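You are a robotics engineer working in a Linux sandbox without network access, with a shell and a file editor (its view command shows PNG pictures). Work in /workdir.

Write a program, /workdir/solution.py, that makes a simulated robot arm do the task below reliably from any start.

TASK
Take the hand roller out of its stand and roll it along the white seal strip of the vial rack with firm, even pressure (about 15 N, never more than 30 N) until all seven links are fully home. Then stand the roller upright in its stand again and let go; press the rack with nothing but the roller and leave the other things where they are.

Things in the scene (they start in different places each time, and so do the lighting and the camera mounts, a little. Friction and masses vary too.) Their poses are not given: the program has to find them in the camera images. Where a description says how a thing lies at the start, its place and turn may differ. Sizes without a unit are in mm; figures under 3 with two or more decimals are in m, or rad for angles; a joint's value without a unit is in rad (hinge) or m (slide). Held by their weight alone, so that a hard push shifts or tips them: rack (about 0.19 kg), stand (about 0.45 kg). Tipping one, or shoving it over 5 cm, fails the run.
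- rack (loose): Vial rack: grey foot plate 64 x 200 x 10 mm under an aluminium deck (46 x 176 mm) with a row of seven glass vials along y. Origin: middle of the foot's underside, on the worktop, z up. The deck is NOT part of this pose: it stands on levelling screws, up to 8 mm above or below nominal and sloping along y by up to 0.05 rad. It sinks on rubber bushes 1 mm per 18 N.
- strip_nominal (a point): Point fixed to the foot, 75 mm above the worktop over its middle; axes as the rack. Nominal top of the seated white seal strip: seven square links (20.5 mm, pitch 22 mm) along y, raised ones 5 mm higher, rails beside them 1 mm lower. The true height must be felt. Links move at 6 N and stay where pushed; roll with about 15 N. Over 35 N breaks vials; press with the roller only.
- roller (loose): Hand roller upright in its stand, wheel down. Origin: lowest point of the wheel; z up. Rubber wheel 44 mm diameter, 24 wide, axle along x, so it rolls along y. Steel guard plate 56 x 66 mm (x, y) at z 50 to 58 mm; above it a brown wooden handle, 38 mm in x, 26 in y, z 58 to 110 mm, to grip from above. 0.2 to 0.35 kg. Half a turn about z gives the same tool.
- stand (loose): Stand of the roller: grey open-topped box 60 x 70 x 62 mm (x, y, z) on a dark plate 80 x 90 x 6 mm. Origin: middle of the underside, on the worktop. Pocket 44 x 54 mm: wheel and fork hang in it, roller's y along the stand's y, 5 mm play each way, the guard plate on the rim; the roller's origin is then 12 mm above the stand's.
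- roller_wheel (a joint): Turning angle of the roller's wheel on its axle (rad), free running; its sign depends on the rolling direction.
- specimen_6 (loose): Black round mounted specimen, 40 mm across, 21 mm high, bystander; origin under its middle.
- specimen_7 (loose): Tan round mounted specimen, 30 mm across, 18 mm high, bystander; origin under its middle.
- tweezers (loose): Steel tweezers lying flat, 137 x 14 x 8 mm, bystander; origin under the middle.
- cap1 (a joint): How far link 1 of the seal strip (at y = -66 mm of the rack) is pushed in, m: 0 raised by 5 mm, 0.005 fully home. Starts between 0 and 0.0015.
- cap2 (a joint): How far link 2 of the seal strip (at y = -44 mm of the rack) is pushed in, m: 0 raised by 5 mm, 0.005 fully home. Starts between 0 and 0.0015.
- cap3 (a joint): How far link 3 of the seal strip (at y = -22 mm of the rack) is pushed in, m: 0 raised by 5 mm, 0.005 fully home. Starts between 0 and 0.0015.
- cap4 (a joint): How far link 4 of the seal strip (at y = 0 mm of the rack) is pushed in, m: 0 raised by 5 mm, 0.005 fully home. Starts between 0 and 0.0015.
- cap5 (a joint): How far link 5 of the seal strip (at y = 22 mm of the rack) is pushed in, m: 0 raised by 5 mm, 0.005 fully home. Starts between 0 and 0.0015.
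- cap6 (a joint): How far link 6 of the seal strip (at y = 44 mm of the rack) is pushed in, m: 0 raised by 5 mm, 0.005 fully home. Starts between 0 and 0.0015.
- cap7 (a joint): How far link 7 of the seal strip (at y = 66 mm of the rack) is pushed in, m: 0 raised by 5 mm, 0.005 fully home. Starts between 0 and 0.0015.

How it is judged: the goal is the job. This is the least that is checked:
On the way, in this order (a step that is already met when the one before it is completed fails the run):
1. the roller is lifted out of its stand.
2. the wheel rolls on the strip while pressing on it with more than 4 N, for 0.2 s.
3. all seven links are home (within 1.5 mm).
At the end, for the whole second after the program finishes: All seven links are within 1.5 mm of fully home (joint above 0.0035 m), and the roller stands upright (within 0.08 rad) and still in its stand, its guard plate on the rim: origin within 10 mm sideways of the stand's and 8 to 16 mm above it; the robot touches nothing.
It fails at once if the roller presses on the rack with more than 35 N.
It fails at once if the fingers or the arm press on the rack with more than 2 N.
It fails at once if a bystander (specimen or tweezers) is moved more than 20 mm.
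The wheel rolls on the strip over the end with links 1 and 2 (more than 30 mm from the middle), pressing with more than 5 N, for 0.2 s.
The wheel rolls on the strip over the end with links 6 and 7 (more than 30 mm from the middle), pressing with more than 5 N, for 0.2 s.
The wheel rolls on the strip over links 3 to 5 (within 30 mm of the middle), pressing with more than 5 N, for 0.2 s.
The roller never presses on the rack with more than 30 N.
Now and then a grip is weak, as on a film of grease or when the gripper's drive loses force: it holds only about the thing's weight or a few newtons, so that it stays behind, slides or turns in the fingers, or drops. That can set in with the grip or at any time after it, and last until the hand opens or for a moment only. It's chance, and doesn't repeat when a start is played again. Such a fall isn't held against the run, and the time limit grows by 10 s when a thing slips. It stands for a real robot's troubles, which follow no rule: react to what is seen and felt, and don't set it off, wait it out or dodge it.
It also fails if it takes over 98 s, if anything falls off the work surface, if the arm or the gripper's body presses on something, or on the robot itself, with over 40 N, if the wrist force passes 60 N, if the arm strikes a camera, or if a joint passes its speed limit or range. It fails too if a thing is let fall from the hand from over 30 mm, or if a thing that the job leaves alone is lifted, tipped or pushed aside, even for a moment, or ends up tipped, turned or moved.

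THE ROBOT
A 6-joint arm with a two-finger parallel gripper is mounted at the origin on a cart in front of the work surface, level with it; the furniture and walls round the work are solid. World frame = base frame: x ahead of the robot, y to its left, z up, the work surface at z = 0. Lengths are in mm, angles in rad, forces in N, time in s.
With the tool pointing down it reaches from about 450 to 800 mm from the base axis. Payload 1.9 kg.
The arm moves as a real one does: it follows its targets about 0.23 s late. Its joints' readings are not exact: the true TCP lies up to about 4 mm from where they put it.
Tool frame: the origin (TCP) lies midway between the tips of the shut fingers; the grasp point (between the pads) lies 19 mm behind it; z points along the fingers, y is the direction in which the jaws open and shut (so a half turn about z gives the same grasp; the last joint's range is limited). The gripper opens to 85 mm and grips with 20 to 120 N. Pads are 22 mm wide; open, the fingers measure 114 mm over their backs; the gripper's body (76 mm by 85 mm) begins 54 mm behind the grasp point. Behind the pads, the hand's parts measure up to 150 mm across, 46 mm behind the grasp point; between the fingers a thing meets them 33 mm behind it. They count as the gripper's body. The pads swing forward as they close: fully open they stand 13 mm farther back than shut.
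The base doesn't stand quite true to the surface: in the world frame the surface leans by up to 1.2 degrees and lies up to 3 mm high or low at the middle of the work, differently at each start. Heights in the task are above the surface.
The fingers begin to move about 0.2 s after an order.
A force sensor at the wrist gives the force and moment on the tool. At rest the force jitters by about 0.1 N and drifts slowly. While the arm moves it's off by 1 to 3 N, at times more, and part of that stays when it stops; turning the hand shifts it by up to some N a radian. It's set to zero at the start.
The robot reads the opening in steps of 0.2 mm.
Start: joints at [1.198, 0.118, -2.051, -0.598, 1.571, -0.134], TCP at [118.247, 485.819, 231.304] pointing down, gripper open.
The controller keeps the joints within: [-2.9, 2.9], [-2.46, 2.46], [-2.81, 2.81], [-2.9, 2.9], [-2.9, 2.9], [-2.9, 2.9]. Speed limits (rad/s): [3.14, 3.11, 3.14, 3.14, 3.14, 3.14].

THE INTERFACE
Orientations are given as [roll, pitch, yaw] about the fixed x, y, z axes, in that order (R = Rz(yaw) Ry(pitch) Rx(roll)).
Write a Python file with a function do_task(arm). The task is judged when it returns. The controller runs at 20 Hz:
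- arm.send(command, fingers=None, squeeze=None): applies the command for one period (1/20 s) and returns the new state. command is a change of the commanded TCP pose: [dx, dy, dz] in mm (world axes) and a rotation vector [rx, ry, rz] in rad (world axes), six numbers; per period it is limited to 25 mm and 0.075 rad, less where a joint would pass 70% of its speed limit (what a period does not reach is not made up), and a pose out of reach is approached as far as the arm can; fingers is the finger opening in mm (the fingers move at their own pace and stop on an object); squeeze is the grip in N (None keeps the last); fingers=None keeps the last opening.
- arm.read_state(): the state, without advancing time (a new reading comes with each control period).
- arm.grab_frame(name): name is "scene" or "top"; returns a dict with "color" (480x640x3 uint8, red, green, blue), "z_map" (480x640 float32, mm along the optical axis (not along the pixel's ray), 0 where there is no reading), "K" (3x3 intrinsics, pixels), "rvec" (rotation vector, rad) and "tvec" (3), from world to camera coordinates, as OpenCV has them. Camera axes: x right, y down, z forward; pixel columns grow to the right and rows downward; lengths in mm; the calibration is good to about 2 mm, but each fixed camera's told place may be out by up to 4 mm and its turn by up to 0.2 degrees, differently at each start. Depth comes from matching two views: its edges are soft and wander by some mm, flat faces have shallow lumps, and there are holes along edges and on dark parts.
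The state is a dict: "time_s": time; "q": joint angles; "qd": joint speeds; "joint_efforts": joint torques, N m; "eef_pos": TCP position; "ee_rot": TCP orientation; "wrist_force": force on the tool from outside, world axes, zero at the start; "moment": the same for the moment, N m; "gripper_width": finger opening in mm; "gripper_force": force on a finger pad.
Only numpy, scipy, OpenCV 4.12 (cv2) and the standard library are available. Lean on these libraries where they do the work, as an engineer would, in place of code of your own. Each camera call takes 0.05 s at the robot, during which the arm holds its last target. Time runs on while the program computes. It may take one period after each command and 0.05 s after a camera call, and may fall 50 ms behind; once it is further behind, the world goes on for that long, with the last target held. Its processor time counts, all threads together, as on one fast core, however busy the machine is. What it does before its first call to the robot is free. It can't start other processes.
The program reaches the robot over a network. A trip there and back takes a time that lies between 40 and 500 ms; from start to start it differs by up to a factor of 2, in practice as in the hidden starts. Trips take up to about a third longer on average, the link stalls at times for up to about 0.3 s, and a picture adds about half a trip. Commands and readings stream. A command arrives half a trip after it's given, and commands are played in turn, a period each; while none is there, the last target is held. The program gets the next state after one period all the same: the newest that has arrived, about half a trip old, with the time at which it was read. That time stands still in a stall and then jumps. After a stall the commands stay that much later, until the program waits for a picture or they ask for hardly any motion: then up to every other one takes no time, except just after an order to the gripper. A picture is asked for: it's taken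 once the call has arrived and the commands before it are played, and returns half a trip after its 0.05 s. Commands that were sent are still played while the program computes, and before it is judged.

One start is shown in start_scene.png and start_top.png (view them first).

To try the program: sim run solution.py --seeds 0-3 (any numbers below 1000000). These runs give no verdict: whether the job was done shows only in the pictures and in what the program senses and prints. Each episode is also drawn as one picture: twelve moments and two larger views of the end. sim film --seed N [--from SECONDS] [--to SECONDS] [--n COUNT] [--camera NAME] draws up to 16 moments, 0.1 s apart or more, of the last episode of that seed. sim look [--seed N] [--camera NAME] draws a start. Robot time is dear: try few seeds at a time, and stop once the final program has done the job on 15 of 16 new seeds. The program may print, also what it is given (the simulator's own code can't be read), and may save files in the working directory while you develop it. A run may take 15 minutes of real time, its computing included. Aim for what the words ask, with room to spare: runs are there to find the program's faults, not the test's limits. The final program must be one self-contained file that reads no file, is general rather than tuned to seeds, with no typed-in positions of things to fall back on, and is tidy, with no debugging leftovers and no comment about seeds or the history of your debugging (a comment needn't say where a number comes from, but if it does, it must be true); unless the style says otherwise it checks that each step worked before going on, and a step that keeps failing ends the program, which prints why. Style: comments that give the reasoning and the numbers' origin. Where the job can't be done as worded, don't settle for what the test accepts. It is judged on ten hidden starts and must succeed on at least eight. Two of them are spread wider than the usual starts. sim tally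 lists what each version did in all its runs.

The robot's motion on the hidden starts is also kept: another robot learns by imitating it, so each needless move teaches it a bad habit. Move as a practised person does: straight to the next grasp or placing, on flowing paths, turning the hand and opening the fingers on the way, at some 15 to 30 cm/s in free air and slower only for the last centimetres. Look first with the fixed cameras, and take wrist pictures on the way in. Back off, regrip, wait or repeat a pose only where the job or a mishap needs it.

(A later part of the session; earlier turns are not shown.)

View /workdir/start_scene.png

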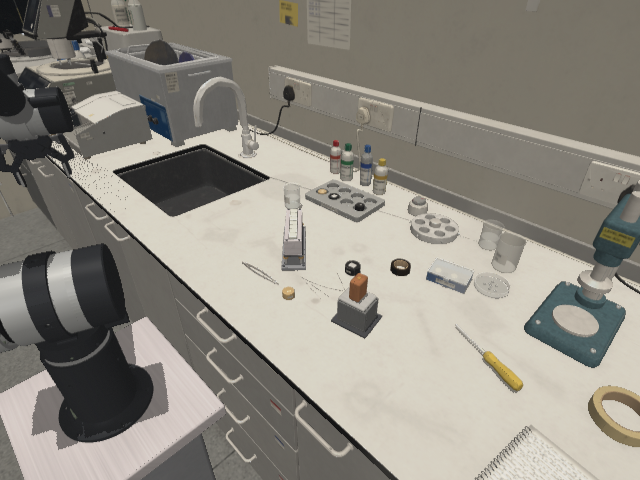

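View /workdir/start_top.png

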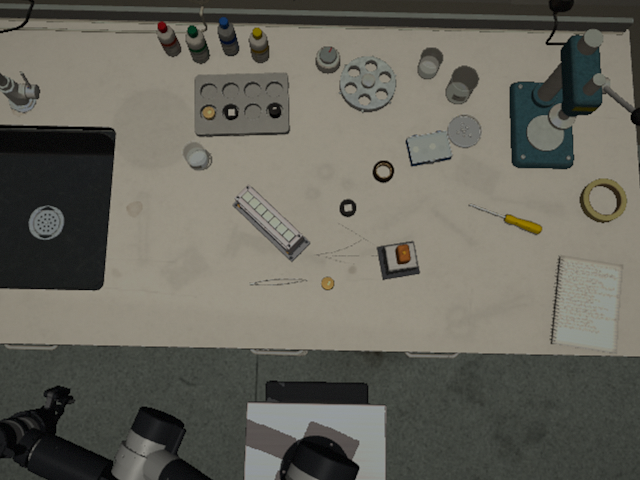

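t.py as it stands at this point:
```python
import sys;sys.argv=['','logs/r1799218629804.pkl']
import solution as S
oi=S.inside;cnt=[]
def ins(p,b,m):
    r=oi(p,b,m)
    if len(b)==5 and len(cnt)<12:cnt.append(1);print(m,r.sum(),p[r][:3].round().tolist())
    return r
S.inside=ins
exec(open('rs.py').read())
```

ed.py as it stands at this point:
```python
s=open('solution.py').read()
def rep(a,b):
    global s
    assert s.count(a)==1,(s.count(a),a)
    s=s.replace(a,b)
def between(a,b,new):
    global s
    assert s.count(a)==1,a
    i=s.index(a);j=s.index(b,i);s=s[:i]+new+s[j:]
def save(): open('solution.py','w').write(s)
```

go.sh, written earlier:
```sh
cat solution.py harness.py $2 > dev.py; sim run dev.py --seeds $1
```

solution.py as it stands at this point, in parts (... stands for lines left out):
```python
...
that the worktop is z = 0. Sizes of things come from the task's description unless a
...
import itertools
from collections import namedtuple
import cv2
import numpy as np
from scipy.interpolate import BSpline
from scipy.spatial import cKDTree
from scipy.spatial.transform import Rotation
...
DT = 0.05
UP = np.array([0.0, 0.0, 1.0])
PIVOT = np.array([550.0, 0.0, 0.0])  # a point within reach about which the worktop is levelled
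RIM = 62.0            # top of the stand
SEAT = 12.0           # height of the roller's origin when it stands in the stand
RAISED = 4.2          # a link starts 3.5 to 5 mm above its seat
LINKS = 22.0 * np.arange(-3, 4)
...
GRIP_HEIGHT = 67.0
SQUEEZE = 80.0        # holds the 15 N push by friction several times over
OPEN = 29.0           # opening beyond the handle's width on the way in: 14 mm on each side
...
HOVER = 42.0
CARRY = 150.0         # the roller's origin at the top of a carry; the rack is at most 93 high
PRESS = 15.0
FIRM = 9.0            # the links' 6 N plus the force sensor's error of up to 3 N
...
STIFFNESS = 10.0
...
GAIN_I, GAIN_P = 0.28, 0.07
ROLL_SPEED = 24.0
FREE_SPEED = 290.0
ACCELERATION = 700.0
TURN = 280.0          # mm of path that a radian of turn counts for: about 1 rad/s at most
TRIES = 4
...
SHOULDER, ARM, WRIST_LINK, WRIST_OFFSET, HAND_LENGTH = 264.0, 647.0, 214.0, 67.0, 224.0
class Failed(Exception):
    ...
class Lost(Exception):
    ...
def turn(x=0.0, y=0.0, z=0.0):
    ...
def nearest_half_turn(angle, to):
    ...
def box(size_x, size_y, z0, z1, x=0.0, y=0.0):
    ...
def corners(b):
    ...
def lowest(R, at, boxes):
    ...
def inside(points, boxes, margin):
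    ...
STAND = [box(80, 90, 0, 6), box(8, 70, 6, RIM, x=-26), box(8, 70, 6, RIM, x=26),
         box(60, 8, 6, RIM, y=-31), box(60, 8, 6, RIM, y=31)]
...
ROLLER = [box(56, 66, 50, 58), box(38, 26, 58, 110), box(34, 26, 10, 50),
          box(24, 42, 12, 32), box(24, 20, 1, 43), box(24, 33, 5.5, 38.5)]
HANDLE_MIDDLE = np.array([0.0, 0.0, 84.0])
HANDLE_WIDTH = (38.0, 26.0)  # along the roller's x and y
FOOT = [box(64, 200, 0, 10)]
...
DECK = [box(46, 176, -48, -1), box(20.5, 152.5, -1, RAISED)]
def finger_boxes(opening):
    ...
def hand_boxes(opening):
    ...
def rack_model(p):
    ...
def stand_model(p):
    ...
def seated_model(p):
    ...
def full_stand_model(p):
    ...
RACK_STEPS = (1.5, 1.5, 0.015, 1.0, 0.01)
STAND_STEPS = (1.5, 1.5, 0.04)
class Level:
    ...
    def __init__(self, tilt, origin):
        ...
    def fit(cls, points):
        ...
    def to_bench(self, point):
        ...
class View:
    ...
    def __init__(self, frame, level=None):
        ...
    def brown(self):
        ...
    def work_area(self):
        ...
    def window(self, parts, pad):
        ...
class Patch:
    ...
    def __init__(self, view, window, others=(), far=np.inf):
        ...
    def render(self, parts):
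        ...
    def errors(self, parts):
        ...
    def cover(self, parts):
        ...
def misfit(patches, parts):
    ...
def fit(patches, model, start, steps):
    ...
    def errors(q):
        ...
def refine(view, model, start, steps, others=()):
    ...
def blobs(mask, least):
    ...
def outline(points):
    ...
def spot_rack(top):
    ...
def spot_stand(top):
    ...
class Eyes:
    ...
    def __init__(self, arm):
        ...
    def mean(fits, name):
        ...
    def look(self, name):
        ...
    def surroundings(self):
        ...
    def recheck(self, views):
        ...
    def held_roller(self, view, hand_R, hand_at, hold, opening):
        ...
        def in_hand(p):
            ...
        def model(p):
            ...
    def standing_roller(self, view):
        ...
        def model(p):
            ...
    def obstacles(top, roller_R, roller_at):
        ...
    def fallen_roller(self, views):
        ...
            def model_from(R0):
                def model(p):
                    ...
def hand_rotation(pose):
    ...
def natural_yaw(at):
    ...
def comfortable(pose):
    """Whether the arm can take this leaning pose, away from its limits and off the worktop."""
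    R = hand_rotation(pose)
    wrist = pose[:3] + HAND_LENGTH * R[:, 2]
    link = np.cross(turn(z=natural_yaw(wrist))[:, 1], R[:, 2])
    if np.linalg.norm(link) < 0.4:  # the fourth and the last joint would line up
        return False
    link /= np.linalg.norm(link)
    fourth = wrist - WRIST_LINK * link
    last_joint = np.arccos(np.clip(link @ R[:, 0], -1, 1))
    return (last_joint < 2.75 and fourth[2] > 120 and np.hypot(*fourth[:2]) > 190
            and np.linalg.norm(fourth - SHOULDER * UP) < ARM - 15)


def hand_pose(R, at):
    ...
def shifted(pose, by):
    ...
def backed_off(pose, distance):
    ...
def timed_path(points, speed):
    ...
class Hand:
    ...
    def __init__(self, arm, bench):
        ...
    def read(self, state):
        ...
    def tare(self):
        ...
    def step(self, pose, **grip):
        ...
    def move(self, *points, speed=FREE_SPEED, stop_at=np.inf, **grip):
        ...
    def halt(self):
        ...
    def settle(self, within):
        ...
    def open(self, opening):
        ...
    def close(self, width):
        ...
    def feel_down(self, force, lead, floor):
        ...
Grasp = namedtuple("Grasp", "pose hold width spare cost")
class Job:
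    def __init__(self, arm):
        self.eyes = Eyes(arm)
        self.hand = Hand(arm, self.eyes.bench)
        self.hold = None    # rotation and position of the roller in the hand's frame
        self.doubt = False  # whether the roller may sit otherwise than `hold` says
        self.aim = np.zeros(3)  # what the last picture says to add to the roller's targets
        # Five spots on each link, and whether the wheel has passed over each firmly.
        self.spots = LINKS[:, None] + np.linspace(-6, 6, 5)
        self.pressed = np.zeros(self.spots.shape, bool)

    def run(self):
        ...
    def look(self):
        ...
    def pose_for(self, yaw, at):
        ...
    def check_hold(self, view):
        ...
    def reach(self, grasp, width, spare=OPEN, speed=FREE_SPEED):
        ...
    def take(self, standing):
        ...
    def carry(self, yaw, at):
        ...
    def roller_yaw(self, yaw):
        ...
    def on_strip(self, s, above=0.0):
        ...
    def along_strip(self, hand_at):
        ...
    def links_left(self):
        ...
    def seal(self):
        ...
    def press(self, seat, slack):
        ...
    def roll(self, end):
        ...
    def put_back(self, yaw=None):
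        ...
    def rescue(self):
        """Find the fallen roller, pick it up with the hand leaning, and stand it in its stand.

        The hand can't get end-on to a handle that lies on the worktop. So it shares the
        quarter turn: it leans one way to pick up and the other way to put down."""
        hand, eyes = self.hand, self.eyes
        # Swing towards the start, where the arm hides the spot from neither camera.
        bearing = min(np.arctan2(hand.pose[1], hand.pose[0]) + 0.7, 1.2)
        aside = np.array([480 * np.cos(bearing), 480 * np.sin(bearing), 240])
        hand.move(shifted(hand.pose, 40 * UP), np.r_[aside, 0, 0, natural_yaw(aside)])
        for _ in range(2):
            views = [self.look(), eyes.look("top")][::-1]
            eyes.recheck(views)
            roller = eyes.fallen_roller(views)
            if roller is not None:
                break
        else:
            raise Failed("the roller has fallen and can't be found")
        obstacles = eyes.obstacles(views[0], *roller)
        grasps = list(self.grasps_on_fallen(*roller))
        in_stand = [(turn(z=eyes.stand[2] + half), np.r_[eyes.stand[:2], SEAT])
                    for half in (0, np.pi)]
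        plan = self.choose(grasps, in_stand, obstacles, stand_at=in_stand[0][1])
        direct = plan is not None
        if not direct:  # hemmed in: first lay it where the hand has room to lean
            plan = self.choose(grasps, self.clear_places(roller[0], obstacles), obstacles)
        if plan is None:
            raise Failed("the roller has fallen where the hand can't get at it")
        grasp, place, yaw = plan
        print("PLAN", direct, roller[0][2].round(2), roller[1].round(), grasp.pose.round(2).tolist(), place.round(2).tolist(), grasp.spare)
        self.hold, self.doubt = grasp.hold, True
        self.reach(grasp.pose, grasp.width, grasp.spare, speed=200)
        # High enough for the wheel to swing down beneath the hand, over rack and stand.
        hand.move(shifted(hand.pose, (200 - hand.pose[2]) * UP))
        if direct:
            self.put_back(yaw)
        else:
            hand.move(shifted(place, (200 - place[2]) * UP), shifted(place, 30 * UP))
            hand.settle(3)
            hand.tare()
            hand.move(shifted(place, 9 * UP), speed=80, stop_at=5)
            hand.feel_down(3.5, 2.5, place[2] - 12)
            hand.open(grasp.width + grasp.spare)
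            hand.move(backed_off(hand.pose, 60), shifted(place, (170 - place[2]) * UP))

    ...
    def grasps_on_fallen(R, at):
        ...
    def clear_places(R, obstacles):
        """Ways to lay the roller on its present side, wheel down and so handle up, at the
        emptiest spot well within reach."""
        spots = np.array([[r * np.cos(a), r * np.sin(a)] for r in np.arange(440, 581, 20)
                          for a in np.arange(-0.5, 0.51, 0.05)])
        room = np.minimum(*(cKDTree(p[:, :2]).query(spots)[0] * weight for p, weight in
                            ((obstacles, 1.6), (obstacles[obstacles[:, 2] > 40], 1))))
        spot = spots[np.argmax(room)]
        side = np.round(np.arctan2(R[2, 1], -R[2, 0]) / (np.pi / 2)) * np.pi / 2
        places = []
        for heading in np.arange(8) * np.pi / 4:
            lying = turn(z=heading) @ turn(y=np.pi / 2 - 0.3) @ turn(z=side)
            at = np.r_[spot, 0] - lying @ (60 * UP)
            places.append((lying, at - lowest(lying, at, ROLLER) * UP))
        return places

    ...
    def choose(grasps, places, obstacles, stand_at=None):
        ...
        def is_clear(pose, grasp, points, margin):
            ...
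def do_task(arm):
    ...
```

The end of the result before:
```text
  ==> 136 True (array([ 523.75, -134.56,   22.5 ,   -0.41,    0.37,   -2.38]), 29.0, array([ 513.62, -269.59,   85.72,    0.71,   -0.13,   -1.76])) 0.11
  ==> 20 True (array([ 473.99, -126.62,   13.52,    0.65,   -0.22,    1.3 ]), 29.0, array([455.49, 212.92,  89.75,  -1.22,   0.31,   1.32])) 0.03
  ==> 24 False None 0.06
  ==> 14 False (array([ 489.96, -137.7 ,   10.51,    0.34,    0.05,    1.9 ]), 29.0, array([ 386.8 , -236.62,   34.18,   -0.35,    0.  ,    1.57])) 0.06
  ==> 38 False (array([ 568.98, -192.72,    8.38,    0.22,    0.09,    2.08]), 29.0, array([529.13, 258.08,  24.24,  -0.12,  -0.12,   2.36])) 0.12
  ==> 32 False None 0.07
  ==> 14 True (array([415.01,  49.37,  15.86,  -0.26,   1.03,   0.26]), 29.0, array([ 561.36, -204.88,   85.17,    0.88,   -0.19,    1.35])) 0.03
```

```bash
cd /workdir; sed "s/seal.carry/put_back.carry/; s/n==26/n==22/" inj_drop.py > inj_drop2.py; F="grep -v -e SEAT -e printed"; sh go.sh 20 inj_drop.py | $F; sh go.sh 11 inj_drop2.py | $F;  sh go.sh 30 | $F;
```

```text
seed 20: stopped at 98.01 s: out of time (98.01 s, 3.17 s of it while the program computed)
  peaks (forces smoothed over 0.04 s; joint_speed as a share of its limit): {'wrist_N': 12.61, 'joint_speed': 0.54}
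    6.6 s: the roller slipped out of the fingers
    PLAN False [-0.99  0.05 -0.11] [ 533. -117.   31.] [585.93, -185.92, 6.71, 0.07, -0.0, 2.21] [596.01, -108.94, 25.11, -0.25, -0.25, 2.36] 29.0
    PLAN False [-1.   -0.04 -0.07] [538. -52.  29.] [592.49, -111.15, 17.0, 0.26, 0.29, -0.83] [577.32, -159.5, 31.46, 0.01, 0.01, -0.79] 29.0
    PLAN False [-1.    0.03 -0.06] [ 527. -113.   30.] [585.86, -173.6, 9.39, 0.16, 0.12, -0.8] [593.73, -106.78, 24.3, -0.12, -0.12, -0.79] 29.0
    PLAN False [-1.   -0.01 -0.06] [541. -51.  29.] [596.66, -114.24, 16.45, 0.14, 0.13, 2.3] [457.57, 3.77, 31.78, -0.12, -0.12, 2.36] 29.0
    PLAN False [-0.98  0.08 -0.17] [402.  55.  36.] [463.53, -2.93, 13.57, 0.15, 0.03, -0.78] [425.59, 152.4, 32.07, -0.25, -0.25, -0.79] 29.0
    PLAN False [-0.98  0.   -0.2 ] [372. 202.  37.] [428.75, 146.03, 9.94, 0.23, 0.23, -0.78] [527.47, 259.62, 27.58, -0.12, -0.12, -0.79] 29.0
seed 20 drawn, picture: /workdir/pics/film_38_20.png
1 run
seed 11: ran (60.88 s, 1.26 s of it while the program computed)
  peaks (forces smoothed over 0.04 s; joint_speed as a share of its limit): {'wrist_N': 14.25, 'joint_speed': 0.52}
    HOLD [ 3.5 -3.2 -1.4] 0.01
    FELT 0.4708203147283143
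    21.3 s: the roller slipped out of the fingers
    PLAN False [ 0.03  0.94 -0.34] [571. -42.  49.] [576.24, -115.45, 13.38, 0.48, 0.0, 1.63] [386.45, -233.62, 33.56, -0.17, 0.0, 1.57] 29.0
    PLAN True [-0.01  0.94  0.34] [ 386. -150.   12.] [382.35, -220.53, 27.6, 0.68, -0.02, 1.52] [564.48, -244.26, 83.7, -0.53, 0.11, 1.37] 29.0
    HOLD [ 4.4  3.7 -2.7] 0.028
    STAND [ 0.61 -0.06 -0.02]
    DOWN 1.9027020023648902
    Done: all seven links were rolled firmly, and the roller is back in its stand.
    roll N min/mean/max 10.0 13.9 16.9 sd 1.3 minpinch 0 logs/r1799219737907.pkl
seed 11 drawn, picture: /workdir/pics/film_39_11.png
1 run
seed 30: ran (26.32 s, 0.12 s of it while the program computed)
  peaks (forces smoothed over 0.04 s; joint_speed as a share of its limit): {'wrist_N': 18.84, 'joint_speed': 0.32}
    HOLD [-0.2 -4.7 -0.6] 0.021
    FELT 2.5776091800461813
    HOLD [-0.2 -2.6  1. ] 0.021
    STAND [ 1.1   0.61 -0.  ]
    DOWN -0.006538577525248002
    Done: all seven links were rolled firmly, and the roller is back in its stand.
    roll N min/mean/max 9.3 14.6 20.4 sd 2.6 minpinch 78 logs/r1799219777717.pkl
seed 30 drawn, picture: /workdir/pics/film_40_30.png
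1 run
```

```bash
cd /workdir; cat > t.py <<'E'
import sys;sys.argv=['','logs/r1799219137999.pkl']
exec(open('rs.py').read())
from solution import *
def why(pose):
    R = hand_rotation(pose)
    wrist = pose[:3] + HAND_LENGTH * R[:, 2]
    link = np.cross(turn(z=natural_yaw(wrist))[:, 1], R[:, 2]);n=np.linalg.norm(link);link/=n
    fourth = wrist - WRIST_LINK * link
    return np.array([n,np.arccos(link @ R[:, 0]),fourth[2],np.hypot(*fourth[:2]),np.linalg.norm(fourth - SHOULDER * UP)])
R,at=r
for angle in (.54,.72,.9,1.08):
  for flip in(0,np.pi):
    grip = turn(y=-angle) @ turn(z=flip);tips = 88 * UP + 4*R[2]- 19 * grip[:, 2]
    hR,ha=R@grip,at+R@tips;g=hand_pose(hR,ha)
    print(angle,flip,g,round(lowest(hR,ha,hand_boxes(55))),why(g),why(backed_off(g,115)))
    for PR,pa in pl:
        h=PR@grip;p=hand_pose(h,pa+PR@tips);print('     ',why(p),why(shifted(p,130*UP))[4])
E
python3 t.py
```

```text
logs/r1799219137999.pkl [ 434.75 -171.03   -0.22   76.18    0.01] [547.04  77.96   0.27] (array([[-0.03,  0.87,  0.49],
       [ 0.11,  0.49, -0.87],
       [-0.99,  0.03, -0.11]]), array([ 527.94, -120.53,   32.19]))
  ==> 38 False (array([ 568.98, -192.72,    8.38,    0.22,    0.09,    2.08]), 29.0, array([529.13, 258.08,  24.24,  -0.12,  -0.12,   2.36])) 0.12
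0.54 0 [ 562.52 -181.69   18.86    1.      0.54   -1.05] 8 [  0.91   0.19 302.53 652.58 653.71] [  0.93   0.16 351.96 744.19 749.37]
      [  0.99   0.27 169.36 262.06 278.63] 264.43920695158204
      [  0.99   2.96 383.65 477.91 492.65] 539.1812017994748
0.54 3.141592653589793 [ 562.52 -181.69   18.86    1.      0.54    2.1 ] 8 [  0.91   2.95 302.53 652.58 653.71] [  0.93   2.98 351.96 744.19 749.37]
      [  0.99   2.87 169.36 262.06 278.63] 264.4392069515821
      [  0.99   0.18 383.65 477.91 492.65] 539.1812017994748
0.72 0 [ 563.42 -183.15   15.9     0.85    0.45   -1.05] 6 [  0.92   0.27 311.67 602.01 603.9 ] [  0.94   0.24 379.71 683.85 693.57]
      [  0.98   0.26 117.16 253.72 293.15] 254.28021807239548
      [  0.99   2.99 393.19 529.51 545.05] 589.5441942327092
0.72 3.141592653589793 [ 563.42 -183.15   15.9     0.85    0.45    2.09] 6 [  0.92   2.87 311.67 602.01 603.9 ] [  0.94   2.91 379.71 683.85 693.57]
      [  0.98   2.89 117.16 253.72 293.15] 254.28021807239548
      [  0.99   0.15 393.19 529.51 545.05] 589.5441942327091
0.9 0 [ 564.55 -185.04   13.3     0.69    0.36   -1.05] 4 [  0.94   0.35 311.67 553.02 555.07] [  0.95   0.31 395.88 621.89 635.72]
      [  0.96   0.23  63.68 254.83 324.14] 264.35740188804573
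      [  0.99   3.02 393.41 582.25 596.46] 637.425453833493
0.9 3.141592653589793 [ 564.55 -185.04   13.3     0.69    0.36    2.09] 4 [  0.94   2.79 311.67 553.02 555.07] [  0.95   2.83 395.88 621.89 635.72]
      [  0.96   2.91  63.68 254.83 324.14] 264.3574018880457
      [  0.99   0.12 393.41 582.25 596.46] 637.4254538334927
1.08 0 [ 565.89 -187.32   11.13    0.53    0.27   -1.05] 4 [  0.95   0.43 303.38 507.11 508.63] [  0.96   0.39 400.63 560.61 577.02]
      [  0.95   0.18  10.63 265.95 367.33] 293.1763566467737
      [  0.99   3.05 384.18 634.43 645.72] 681.9807556088201
1.08 3.141592653589793 [ 565.89 -187.32   11.13    0.53    0.27    2.09] 4 [  0.95   2.71 303.38 507.11 508.63] [  0.96   2.76 400.63 560.61 577.02]
      [  0.95   2.96  10.63 265.95 367.33] 293.1763566467737
      [  0.99   0.09 384.18 634.43 645.72] 681.9807556088201
```

```bash
cd /workdir; cat > e5.py <<'E'
from ed import *
rep('''        for heading in np.arange(8) * np.pi / 4:
''','''        # Across the arm's direction, where a lean costs no reach and the last joint has room.
        for heading in np.arctan2(spot[1], spot[0]) + np.array([-1.9, -1.6, 1.6, 1.9]):
''')
rep("last_joint < 2.75","last_joint < 2.8")
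rep('''        if not direct:  # hemmed in: first lay it where the hand has room to lean
''','''        if not direct and self.laid_down < 2:  # first lay it where the hand has room to lean
            self.laid_down += 1
''')
rep('''        # Five spots''','''        self.laid_down = 0  # how often a fallen roller has been moved to a better place
        # Five spots''')
save()
E
python3 e5.py; F="grep -v -e SEAT -e printed"; sh go.sh 20 inj_drop.py | $F; sed 's/n==26/n==19/' inj_drop.py > inj_drop3.py; sh go.sh 31-32 inj_drop3.py | $F; cat solution.py | sed -n '/^class Job/,/def rescue/p'
```

```text
seed 20: ran (69.14 s, 1.12 s of it while the program computed)
  peaks (forces smoothed over 0.04 s; joint_speed as a share of its limit): {'wrist_N': 18.63, 'joint_speed': 0.56}
    6.6 s: the roller slipped out of the fingers
    PLAN False [-0.99  0.05 -0.11] [ 533. -117.   31.] [585.93, -185.92, 6.71, 0.07, -0.0, -0.93] [568.02, -117.87, 25.11, -0.34, 0.06, -1.75] 29.0
    PLAN True [-0.98 -0.06 -0.21] [584. -41.  38.] [569.0, -108.57, 17.69, 1.05, -0.16, 1.35] [542.35, 77.18, 84.02, -0.19, 0.69, 0.27] 29.0
    HOLD [-0.6 -4.3 -2.6] 0.053
    STAND [ 1.58 -0.07 -0.01]
    DOWN 2.32791375309354
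    HOLD [ 0.9 -3.8 -0.1] 0.002
    FELT 0.3850072577578203
    HOLD [ 0.8 -3.4 -0.6] 0.003
    STAND [1.22 0.37 0.01]
    DOWN -0.5248311808370829
    Done: all seven links were rolled firmly, and the roller is back in its stand.
    roll N min/mean/max 9.9 15.0 21.0 sd 1.5 minpinch 0 logs/r1799219887198.pkl
seed 20 drawn, picture: /workdir/pics/film_41_20.png
1 run
seed 31: ran (11.53 s, 0.56 s of it while the program computed)
  peaks (forces smoothed over 0.04 s; joint_speed as a share of its limit): {'wrist_N': 4.41, 'joint_speed': 0.21}
    6.5 s: the roller slipped out of the fingers
    Stopped: the roller has fallen where the hand can't get at it.
    roll N min/mean/max 0.0 0.0 0.0 sd 0.0 minpinch 0 logs/r1799219907357.pkl
seed 32: ran (13.09 s, 0.61 s of it while the program computed)
  peaks (forces smoothed over 0.04 s; joint_speed as a share of its limit): {'wrist_N': 5.88, 'joint_speed': 0.22}
    7.6 s: the roller slipped out of the fingers
    Stopped: the roller has fallen where the hand can't get at it.
    roll N min/mean/max 0.0 0.0 0.0 sd 0.0 minpinch 0 logs/r1799219907543.pkl
seed 31 drawn, picture: /workdir/pics/film_43_31.png
seed 32 drawn, picture: /workdir/pics/film_43_32.png
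2 run
class Job:
    def __init__(self, arm):
        self.eyes = Eyes(arm)
        self.hand = Hand(arm, self.eyes.bench)
        self.hold = None    # rotation and position of the roller in the hand's frame
        self.doubt = False  # whether the roller may sit otherwise than `hold` says
        self.aim = np.zeros(3)  # what the last picture says to add to the roller's targets
        self.laid_down = 0  # how often a fallen roller has been moved to a better place
        # Five spots on each link, and whether the wheel has passed over each firmly.
        self.spots = LINKS[:, None] + np.linspace(-6, 6, 5)
        self.pressed = np.zeros(self.spots.shape, bool)

    def run(self):
        standing = self.eyes.stand
        for _ in range(2 * TRIES):
            self.aim = np.zeros(3)
            try:
                if standing is None:
                    self.rescue()
                else:
                    self.take(standing)
                    self.seal()
                    self.put_back()
            except Lost as mishap:
                print(f"{self.hand.time:.1f} s: {mishap}")
                self.hand.move(shifted(self.hand.pose, max(170 - self.hand.pose[2], 1) * UP),
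                               fingers=HANDLE_WIDTH[1] + OPEN)
            standing = self.eyes.standing_roller(self.look())
            if standing is not None and not self.links_left().size:
                return
        raise Failed("the roller keeps slipping, or won't stand in its stand")

    def look(self):
        """A scene picture once the arm is all but still. The arm hides the top camera's view."""
        self.hand.settle(4)
        view = self.eyes.look("scene")
        self.hand.read(self.hand.arm.read_state())
        return view

    def pose_for(self, yaw, at):
        """The hand's pose that puts the held roller upright at that place."""
        R = turn(z=yaw) @ self.hold[0].T
        return hand_pose(R, at + self.aim - R @ self.hold[1])

    def check_hold(self, view):
        """See whether the roller has moved in the fingers, and allow for it from now on."""
        hand = self.hand
        self.aim = np.zeros(3)
        seen = self.eyes.held_roller(view, hand.R, hand.at, self.hold, hand.opening)
        if seen is None:
            self.doubt = True
            return
        shift = seen[1] + seen[0] @ [0, 0, 30] - self.hold[1] - self.hold[0] @ [0, 0, 30]
        angle = Rotation.from_matrix(seen[0] @ self.hold[0].T).magnitude()
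        print("HOLD", shift.round(1), round(angle, 3))
        # With a firm grip, the errors of camera and arm were seen to reach 5 mm sideways,
        # 3 mm in height and 0.05 rad. Offsets of that size only correct the aim at this place:
        # sideways in part, as the fit is noisy too, and in height only to the safe side.
        if abs(shift[0]) > 8 or abs(shift[2]) > 5.5 or angle > 0.13:
            print(f"{hand.time:.1f} s: the roller has moved in the fingers")
            self.hold, self.doubt = seen, True
        else:
            x, y, z = hand.R @ shift
            trust = 1.0 if self.doubt else 0.6
            self.aim = -np.array([trust * x, trust * y, min(z, 0)])

    def reach(self, grasp, width, spare=OPEN, speed=FREE_SPEED):
        """Come in along the fingers, opening them on the way, and grip."""
        hand = self.hand
        points = [backed_off(grasp, 115), backed_off(grasp, 20), grasp]
        if np.linalg.norm(grasp[:2] - hand.pose[:2]) < 30:  # another try, from just above
            points = points[1:] if hand.pose[2] < points[0][2] else points
        else:
            # Keep above the standing handle on the way. The arm can't point down near its
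            # base, so a long way round also keeps 450 mm from that.
            via = (hand.pose + points[0]) / 2
            via[:2] *= max(1, 2 * 450 / np.hypot(*via[:2]) - 1)
            via[2] = max(via[2], 210)
            points.insert(0, via)
            if points[1][2] < 170:
                points.insert(1, shifted(points[1], (190 - points[1][2]) * UP))
        hand.tare()
        arrived = hand.move(*points, speed=speed, stop_at=15, fingers=width + spare)
        hand.settle(6)  # it makes the last mm while the fingers get going
        if not (arrived and hand.close(width)):
            hand.open(width + spare)
            hand.move(backed_off(hand.pose, 60))
            raise Lost("no firm grip on the handle")

    def take(self, standing):
        x, y, yaw = standing
        # Of the two half turns, the one that suits the last joint at stand and rack alike.
        rack = self.eyes.rack
        swing = nearest_half_turn(rack[2], yaw) - yaw
        yaw = nearest_half_turn(yaw, (natural_yaw(standing) + natural_yaw(rack) - swing) / 2)
        self.hold, self.doubt = (np.eye(3), -GRIP_HEIGHT * UP), False
        self.reach(self.pose_for(yaw, np.array([x, y, SEAT])), HANDLE_WIDTH[1])
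        self.hold[1][2] = SEAT - self.hand.at[2]  # friction leaves the arm a mm or so short

    def carry(self, yaw, at):
        """One arc: straight up until the wheel is clear of the stand, over, and down."""
        hand = self.hand
        goal = self.pose_for(yaw, at)
        height = hand.pose[2] + (hand_rotation(hand.pose) @ self.hold[1])[2]
        points = [shifted(hand.pose, (CARRY - height) * UP),
                  shifted(goal, (CARRY - at[2]) * UP), goal]
        if height < RIM:
            points.insert(0, shifted(hand.pose, 15 * UP))
        hand.move(*points)

    def roller_yaw(self, yaw):
        """Of a thing's two half turns, the one nearer to how the roller is held now."""
        R = hand_rotation(self.hand.pose) @ self.hold[0]
        return nearest_half_turn(yaw, np.arctan2(R[1, 0], R[0, 0]))

    # ------------------------------------------------------------ the strip

    def on_strip(self, s, above=0.0):
        """The point `s` along the seated strip, as the cameras have it."""
        R, at, _ = rack_model(self.eyes.rack)[1]
        return at + R[:, 1] * s + above * UP

    def along_strip(self, hand_at):
        wheel = hand_at - self.aim + hand_rotation(self.hand.pose) @ self.hold[1]
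        return (wheel - self.on_strip(0)) @ turn(z=self.eyes.rack[2])[:, 1]

    def links_left(self):
        return LINKS[self.pressed.sum(axis=1) < 3]

    def seal(self):
        """Roll from the end nearer the scene camera, where the arm doesn't hide the roller."""
        hand = self.hand
        start = LINKS[0] - 3  # the wheel comes down on the first link alone
        yaw = self.roller_yaw(self.eyes.rack[2])
        self.carry(yaw, self.on_strip(start, RAISED + HOVER))
        self.check_hold(self.look())
        hand.tare()
        # The heights seen are good to about 4 mm, so feeling begins 7 mm above the link.
        near = self.pose_for(yaw, self.on_strip(start, RAISED + (14 if self.doubt else 7)))
        hand.move(near, speed=120, stop_at=5)
        seat = self.pose_for(yaw, self.on_strip(start))[2]
        print("SEAT", seat)
        self.press(seat, slack=5)
        print("FELT", hand.at[2] + hand.force[2] / STIFFNESS - seat)

        for _ in range(2 * TRIES):
            left = self.links_left()
            if not left.size:
                return
            # Back to a link that was passed too lightly, else on to the far end.
            behind = left[0] < self.along_strip(hand.pose[:3]) - 4
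            seat = self.roll(left[0] - 6 if behind else LINKS[-1] + 5)
            if seat is not None:
                print(f"{hand.time:.1f} s: the pressure has gone")
                self.press(seat, slack=1.5)
        if self.links_left().size:
            self.put_back()
            raise Failed("can't keep a firm pressure on all of the links")

    def press(self, seat, slack):
        """Bring the pressure up. `seat` is the hand's height with the wheel on the seated strip.

        If the hand sinks `slack` further than the load explains, the handle has slid up
        between the fingers. They would then lose the roller on lifting it, so they take a
        new grip while it stands on the strip."""
        hand = self.hand
        for attempt in range(TRIES):
            # The fingertips meet the guard plate before this floor.
            floor = seat - (-self.hold[1][2] - 58) - 15
            if not hand.feel_down(FIRM, 2.8, floor):
                hand.move(shifted(hand.pose, (HOVER + 30) * UP))
                self.put_back()
                raise Lost("the wheel didn't find the strip")
            sunk = seat - hand.at[2] - hand.force[2] / STIFFNESS
            if sunk < slack and hand.pinch > SQUEEZE / 2:
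                return
            print(f"{hand.time:.1f} s: the handle has slid {sunk:.0f} mm; taking a new grip")
            depth = min(self.hold[1][2] + sunk, -58)
            rise = max(depth + GRIP_HEIGHT, 2)
            # Opened only a little, so that the fingers keep the roller from toppling.
            hand.open(HANDLE_WIDTH[1] + 6 + 3 * attempt)
            seat = hand.at[2] + PRESS / STIFFNESS + rise
            hand.move(shifted(hand.pose, (rise + PRESS / STIFFNESS) * UP))
            hand.settle(3)
            hand.close(HANDLE_WIDTH[1])
            hand.holding = HANDLE_WIDTH[1]
            self.hold[1][2] = depth - rise
            self.doubt, slack = True, 3
        raise Failed("the grip stays too weak to press with")

    def roll(self, end):
        """Roll to `end` along the strip at an even pressure.

        If the pressure collapses, stop and return the hand's height for the seated strip.
        The arm answers too late for feedback alone to follow a slope, so the slope is fed
        forward. Height and force are read together, so each reading gives the strip's
        unloaded height free of any delay, and a line is fitted to those."""
        hand = self.hand
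        axis = turn(z=self.eyes.rack[2])[:, 1]
        s = begin = last = self.along_strip(hand.pose[:3])
        guess = slope = 0.6 * self.eyes.rack[4]  # seen to 0.02 rad, of a range of 0.05
        felt, light, waited, speed, was_firm = [], 0, 0, 0.0, False
        wanted, smoothed = FIRM + 1.5, hand.force[2]
        # Under load the joints' friction can leave the arm up to 5 mm short of its target,
        # so the roll ends when the links are done, or a moment after the target has stopped.
        while not (s == end and (waited > 16 or not self.links_left().size)):
            force, here = hand.force[2], self.along_strip(hand.at)
            # As the joints begin to turn, their friction lets go of some 6 N that it held
            # back. So the force asked for starts low, and rises while they get going.
            wanted = min(wanted + 4 * DT, PRESS)
            lift = 0.0
            if hand.fresh:
                if force > FIRM and was_firm:
                    self.pressed |= abs(self.spots - (here + last) / 2) < abs(here - last) / 2 + 1
                last, was_firm = here, force > FIRM
                if force > 8 or not felt:
                    felt.append((here, hand.at[2] + force / STIFFNESS))
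                mean = np.mean(felt, axis=0)
                ds, dh = (felt - mean).T
                # The guess weighs as much as the first 15 mm of readings.
                slope = (ds @ dh + 250 * guess) / (ds @ ds + 250)
                light = light + 1 if force < 7 or hand.pinch < SQUEEZE / 2 else 0
                if light >= 3:
                    return mean[1] + slope * (here - mean[0])
                change = 0.5 * (force - smoothed)
                smoothed += change
                # Above 21 N, ease off three times as fast.
                lift = GAIN_P * change + GAIN_I * DT * (force - wanted + 2 * max(force - 21, 0))
            # Slow while the slope is not yet known, and whenever the pressure is off.
            limit = min(ROLL_SPEED, 12 + 0.6 * abs(s - begin), 8 + 4 * abs(end - s))
            limit *= np.clip(1.5 - abs(force - wanted) / 5, 0.25, 1)
            speed += np.clip(limit - speed, -5, 2.5)
            advance = np.clip(end, s - speed * DT, s + speed * DT) - s
            s = end if abs(end - s - advance) < 1e-6 else s + advance
            waited += s == end
            hand.step(shifted(hand.pose, axis * advance + (slope * advance + lift) * UP))
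        return None

    # ------------------------------------------------------------ the stand

    def put_back(self, yaw=None):
        hand, eyes = self.hand, self.eyes
        yaw = self.roller_yaw(eyes.stand[2]) if yaw is None else yaw
        self.carry(yaw, np.r_[eyes.stand[:2], RIM + HOVER])
        for _ in range(TRIES):
            view = self.look()
            self.check_hold(view)
            seen = refine(view, stand_model, eyes.stand, STAND_STEPS, rack_model(eyes.rack))
            print("STAND", None if seen is None else (seen - eyes.stand).round(2))
            if seen is not None and np.hypot(*(seen - eyes.stand)[:2]) > 3.5:
                eyes.stand = seen
                yaw = nearest_half_turn(seen[2], yaw)
            seat = self.pose_for(yaw, np.r_[eyes.stand[:2], SEAT])
            hand.tare()
            if self.doubt:  # feel the way in, in case the fork lands on the rim
                hand.move(shifted(seat, (RIM - SEAT + 3) * UP), speed=120, stop_at=5)
                hand.feel_down(5, 3.5, seat[2] + 30)  # by then the fork is 10 mm in
                clear = hand.at[2] < seat[2] + 32 and hand.move(
                    shifted(seat, 4 * UP), speed=60, stop_at=5)
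            else:
                clear = hand.move(shifted(seat, (RIM - SEAT + 30) * UP), shifted(seat, 40 * UP),
                                  shifted(seat, 1.5 * UP), speed=130, stop_at=8)
            # The stand carries the roller once the wrist is relieved of its 2 to 3.5 N.
            if clear:
                hand.settle(4)
                hand.feel_down(3.5, 2.2, seat[2] - 14)
            print("DOWN", hand.at[2] - seat[2])
            if hand.at[2] < seat[2] + 9:
                hand.open(hand.holding + 16)
                hand.move(backed_off(hand.pose, 75))
                return
            print(f"{hand.time:.1f} s: the roller has caught on the stand's rim")
            self.doubt = True
            hand.move(shifted(seat, (RIM - SEAT + HOVER) * UP), speed=120)
        raise Failed("the roller won't go into its stand")

    # ------------------------------------------------------------ after a drop

    def rescue(self):
```

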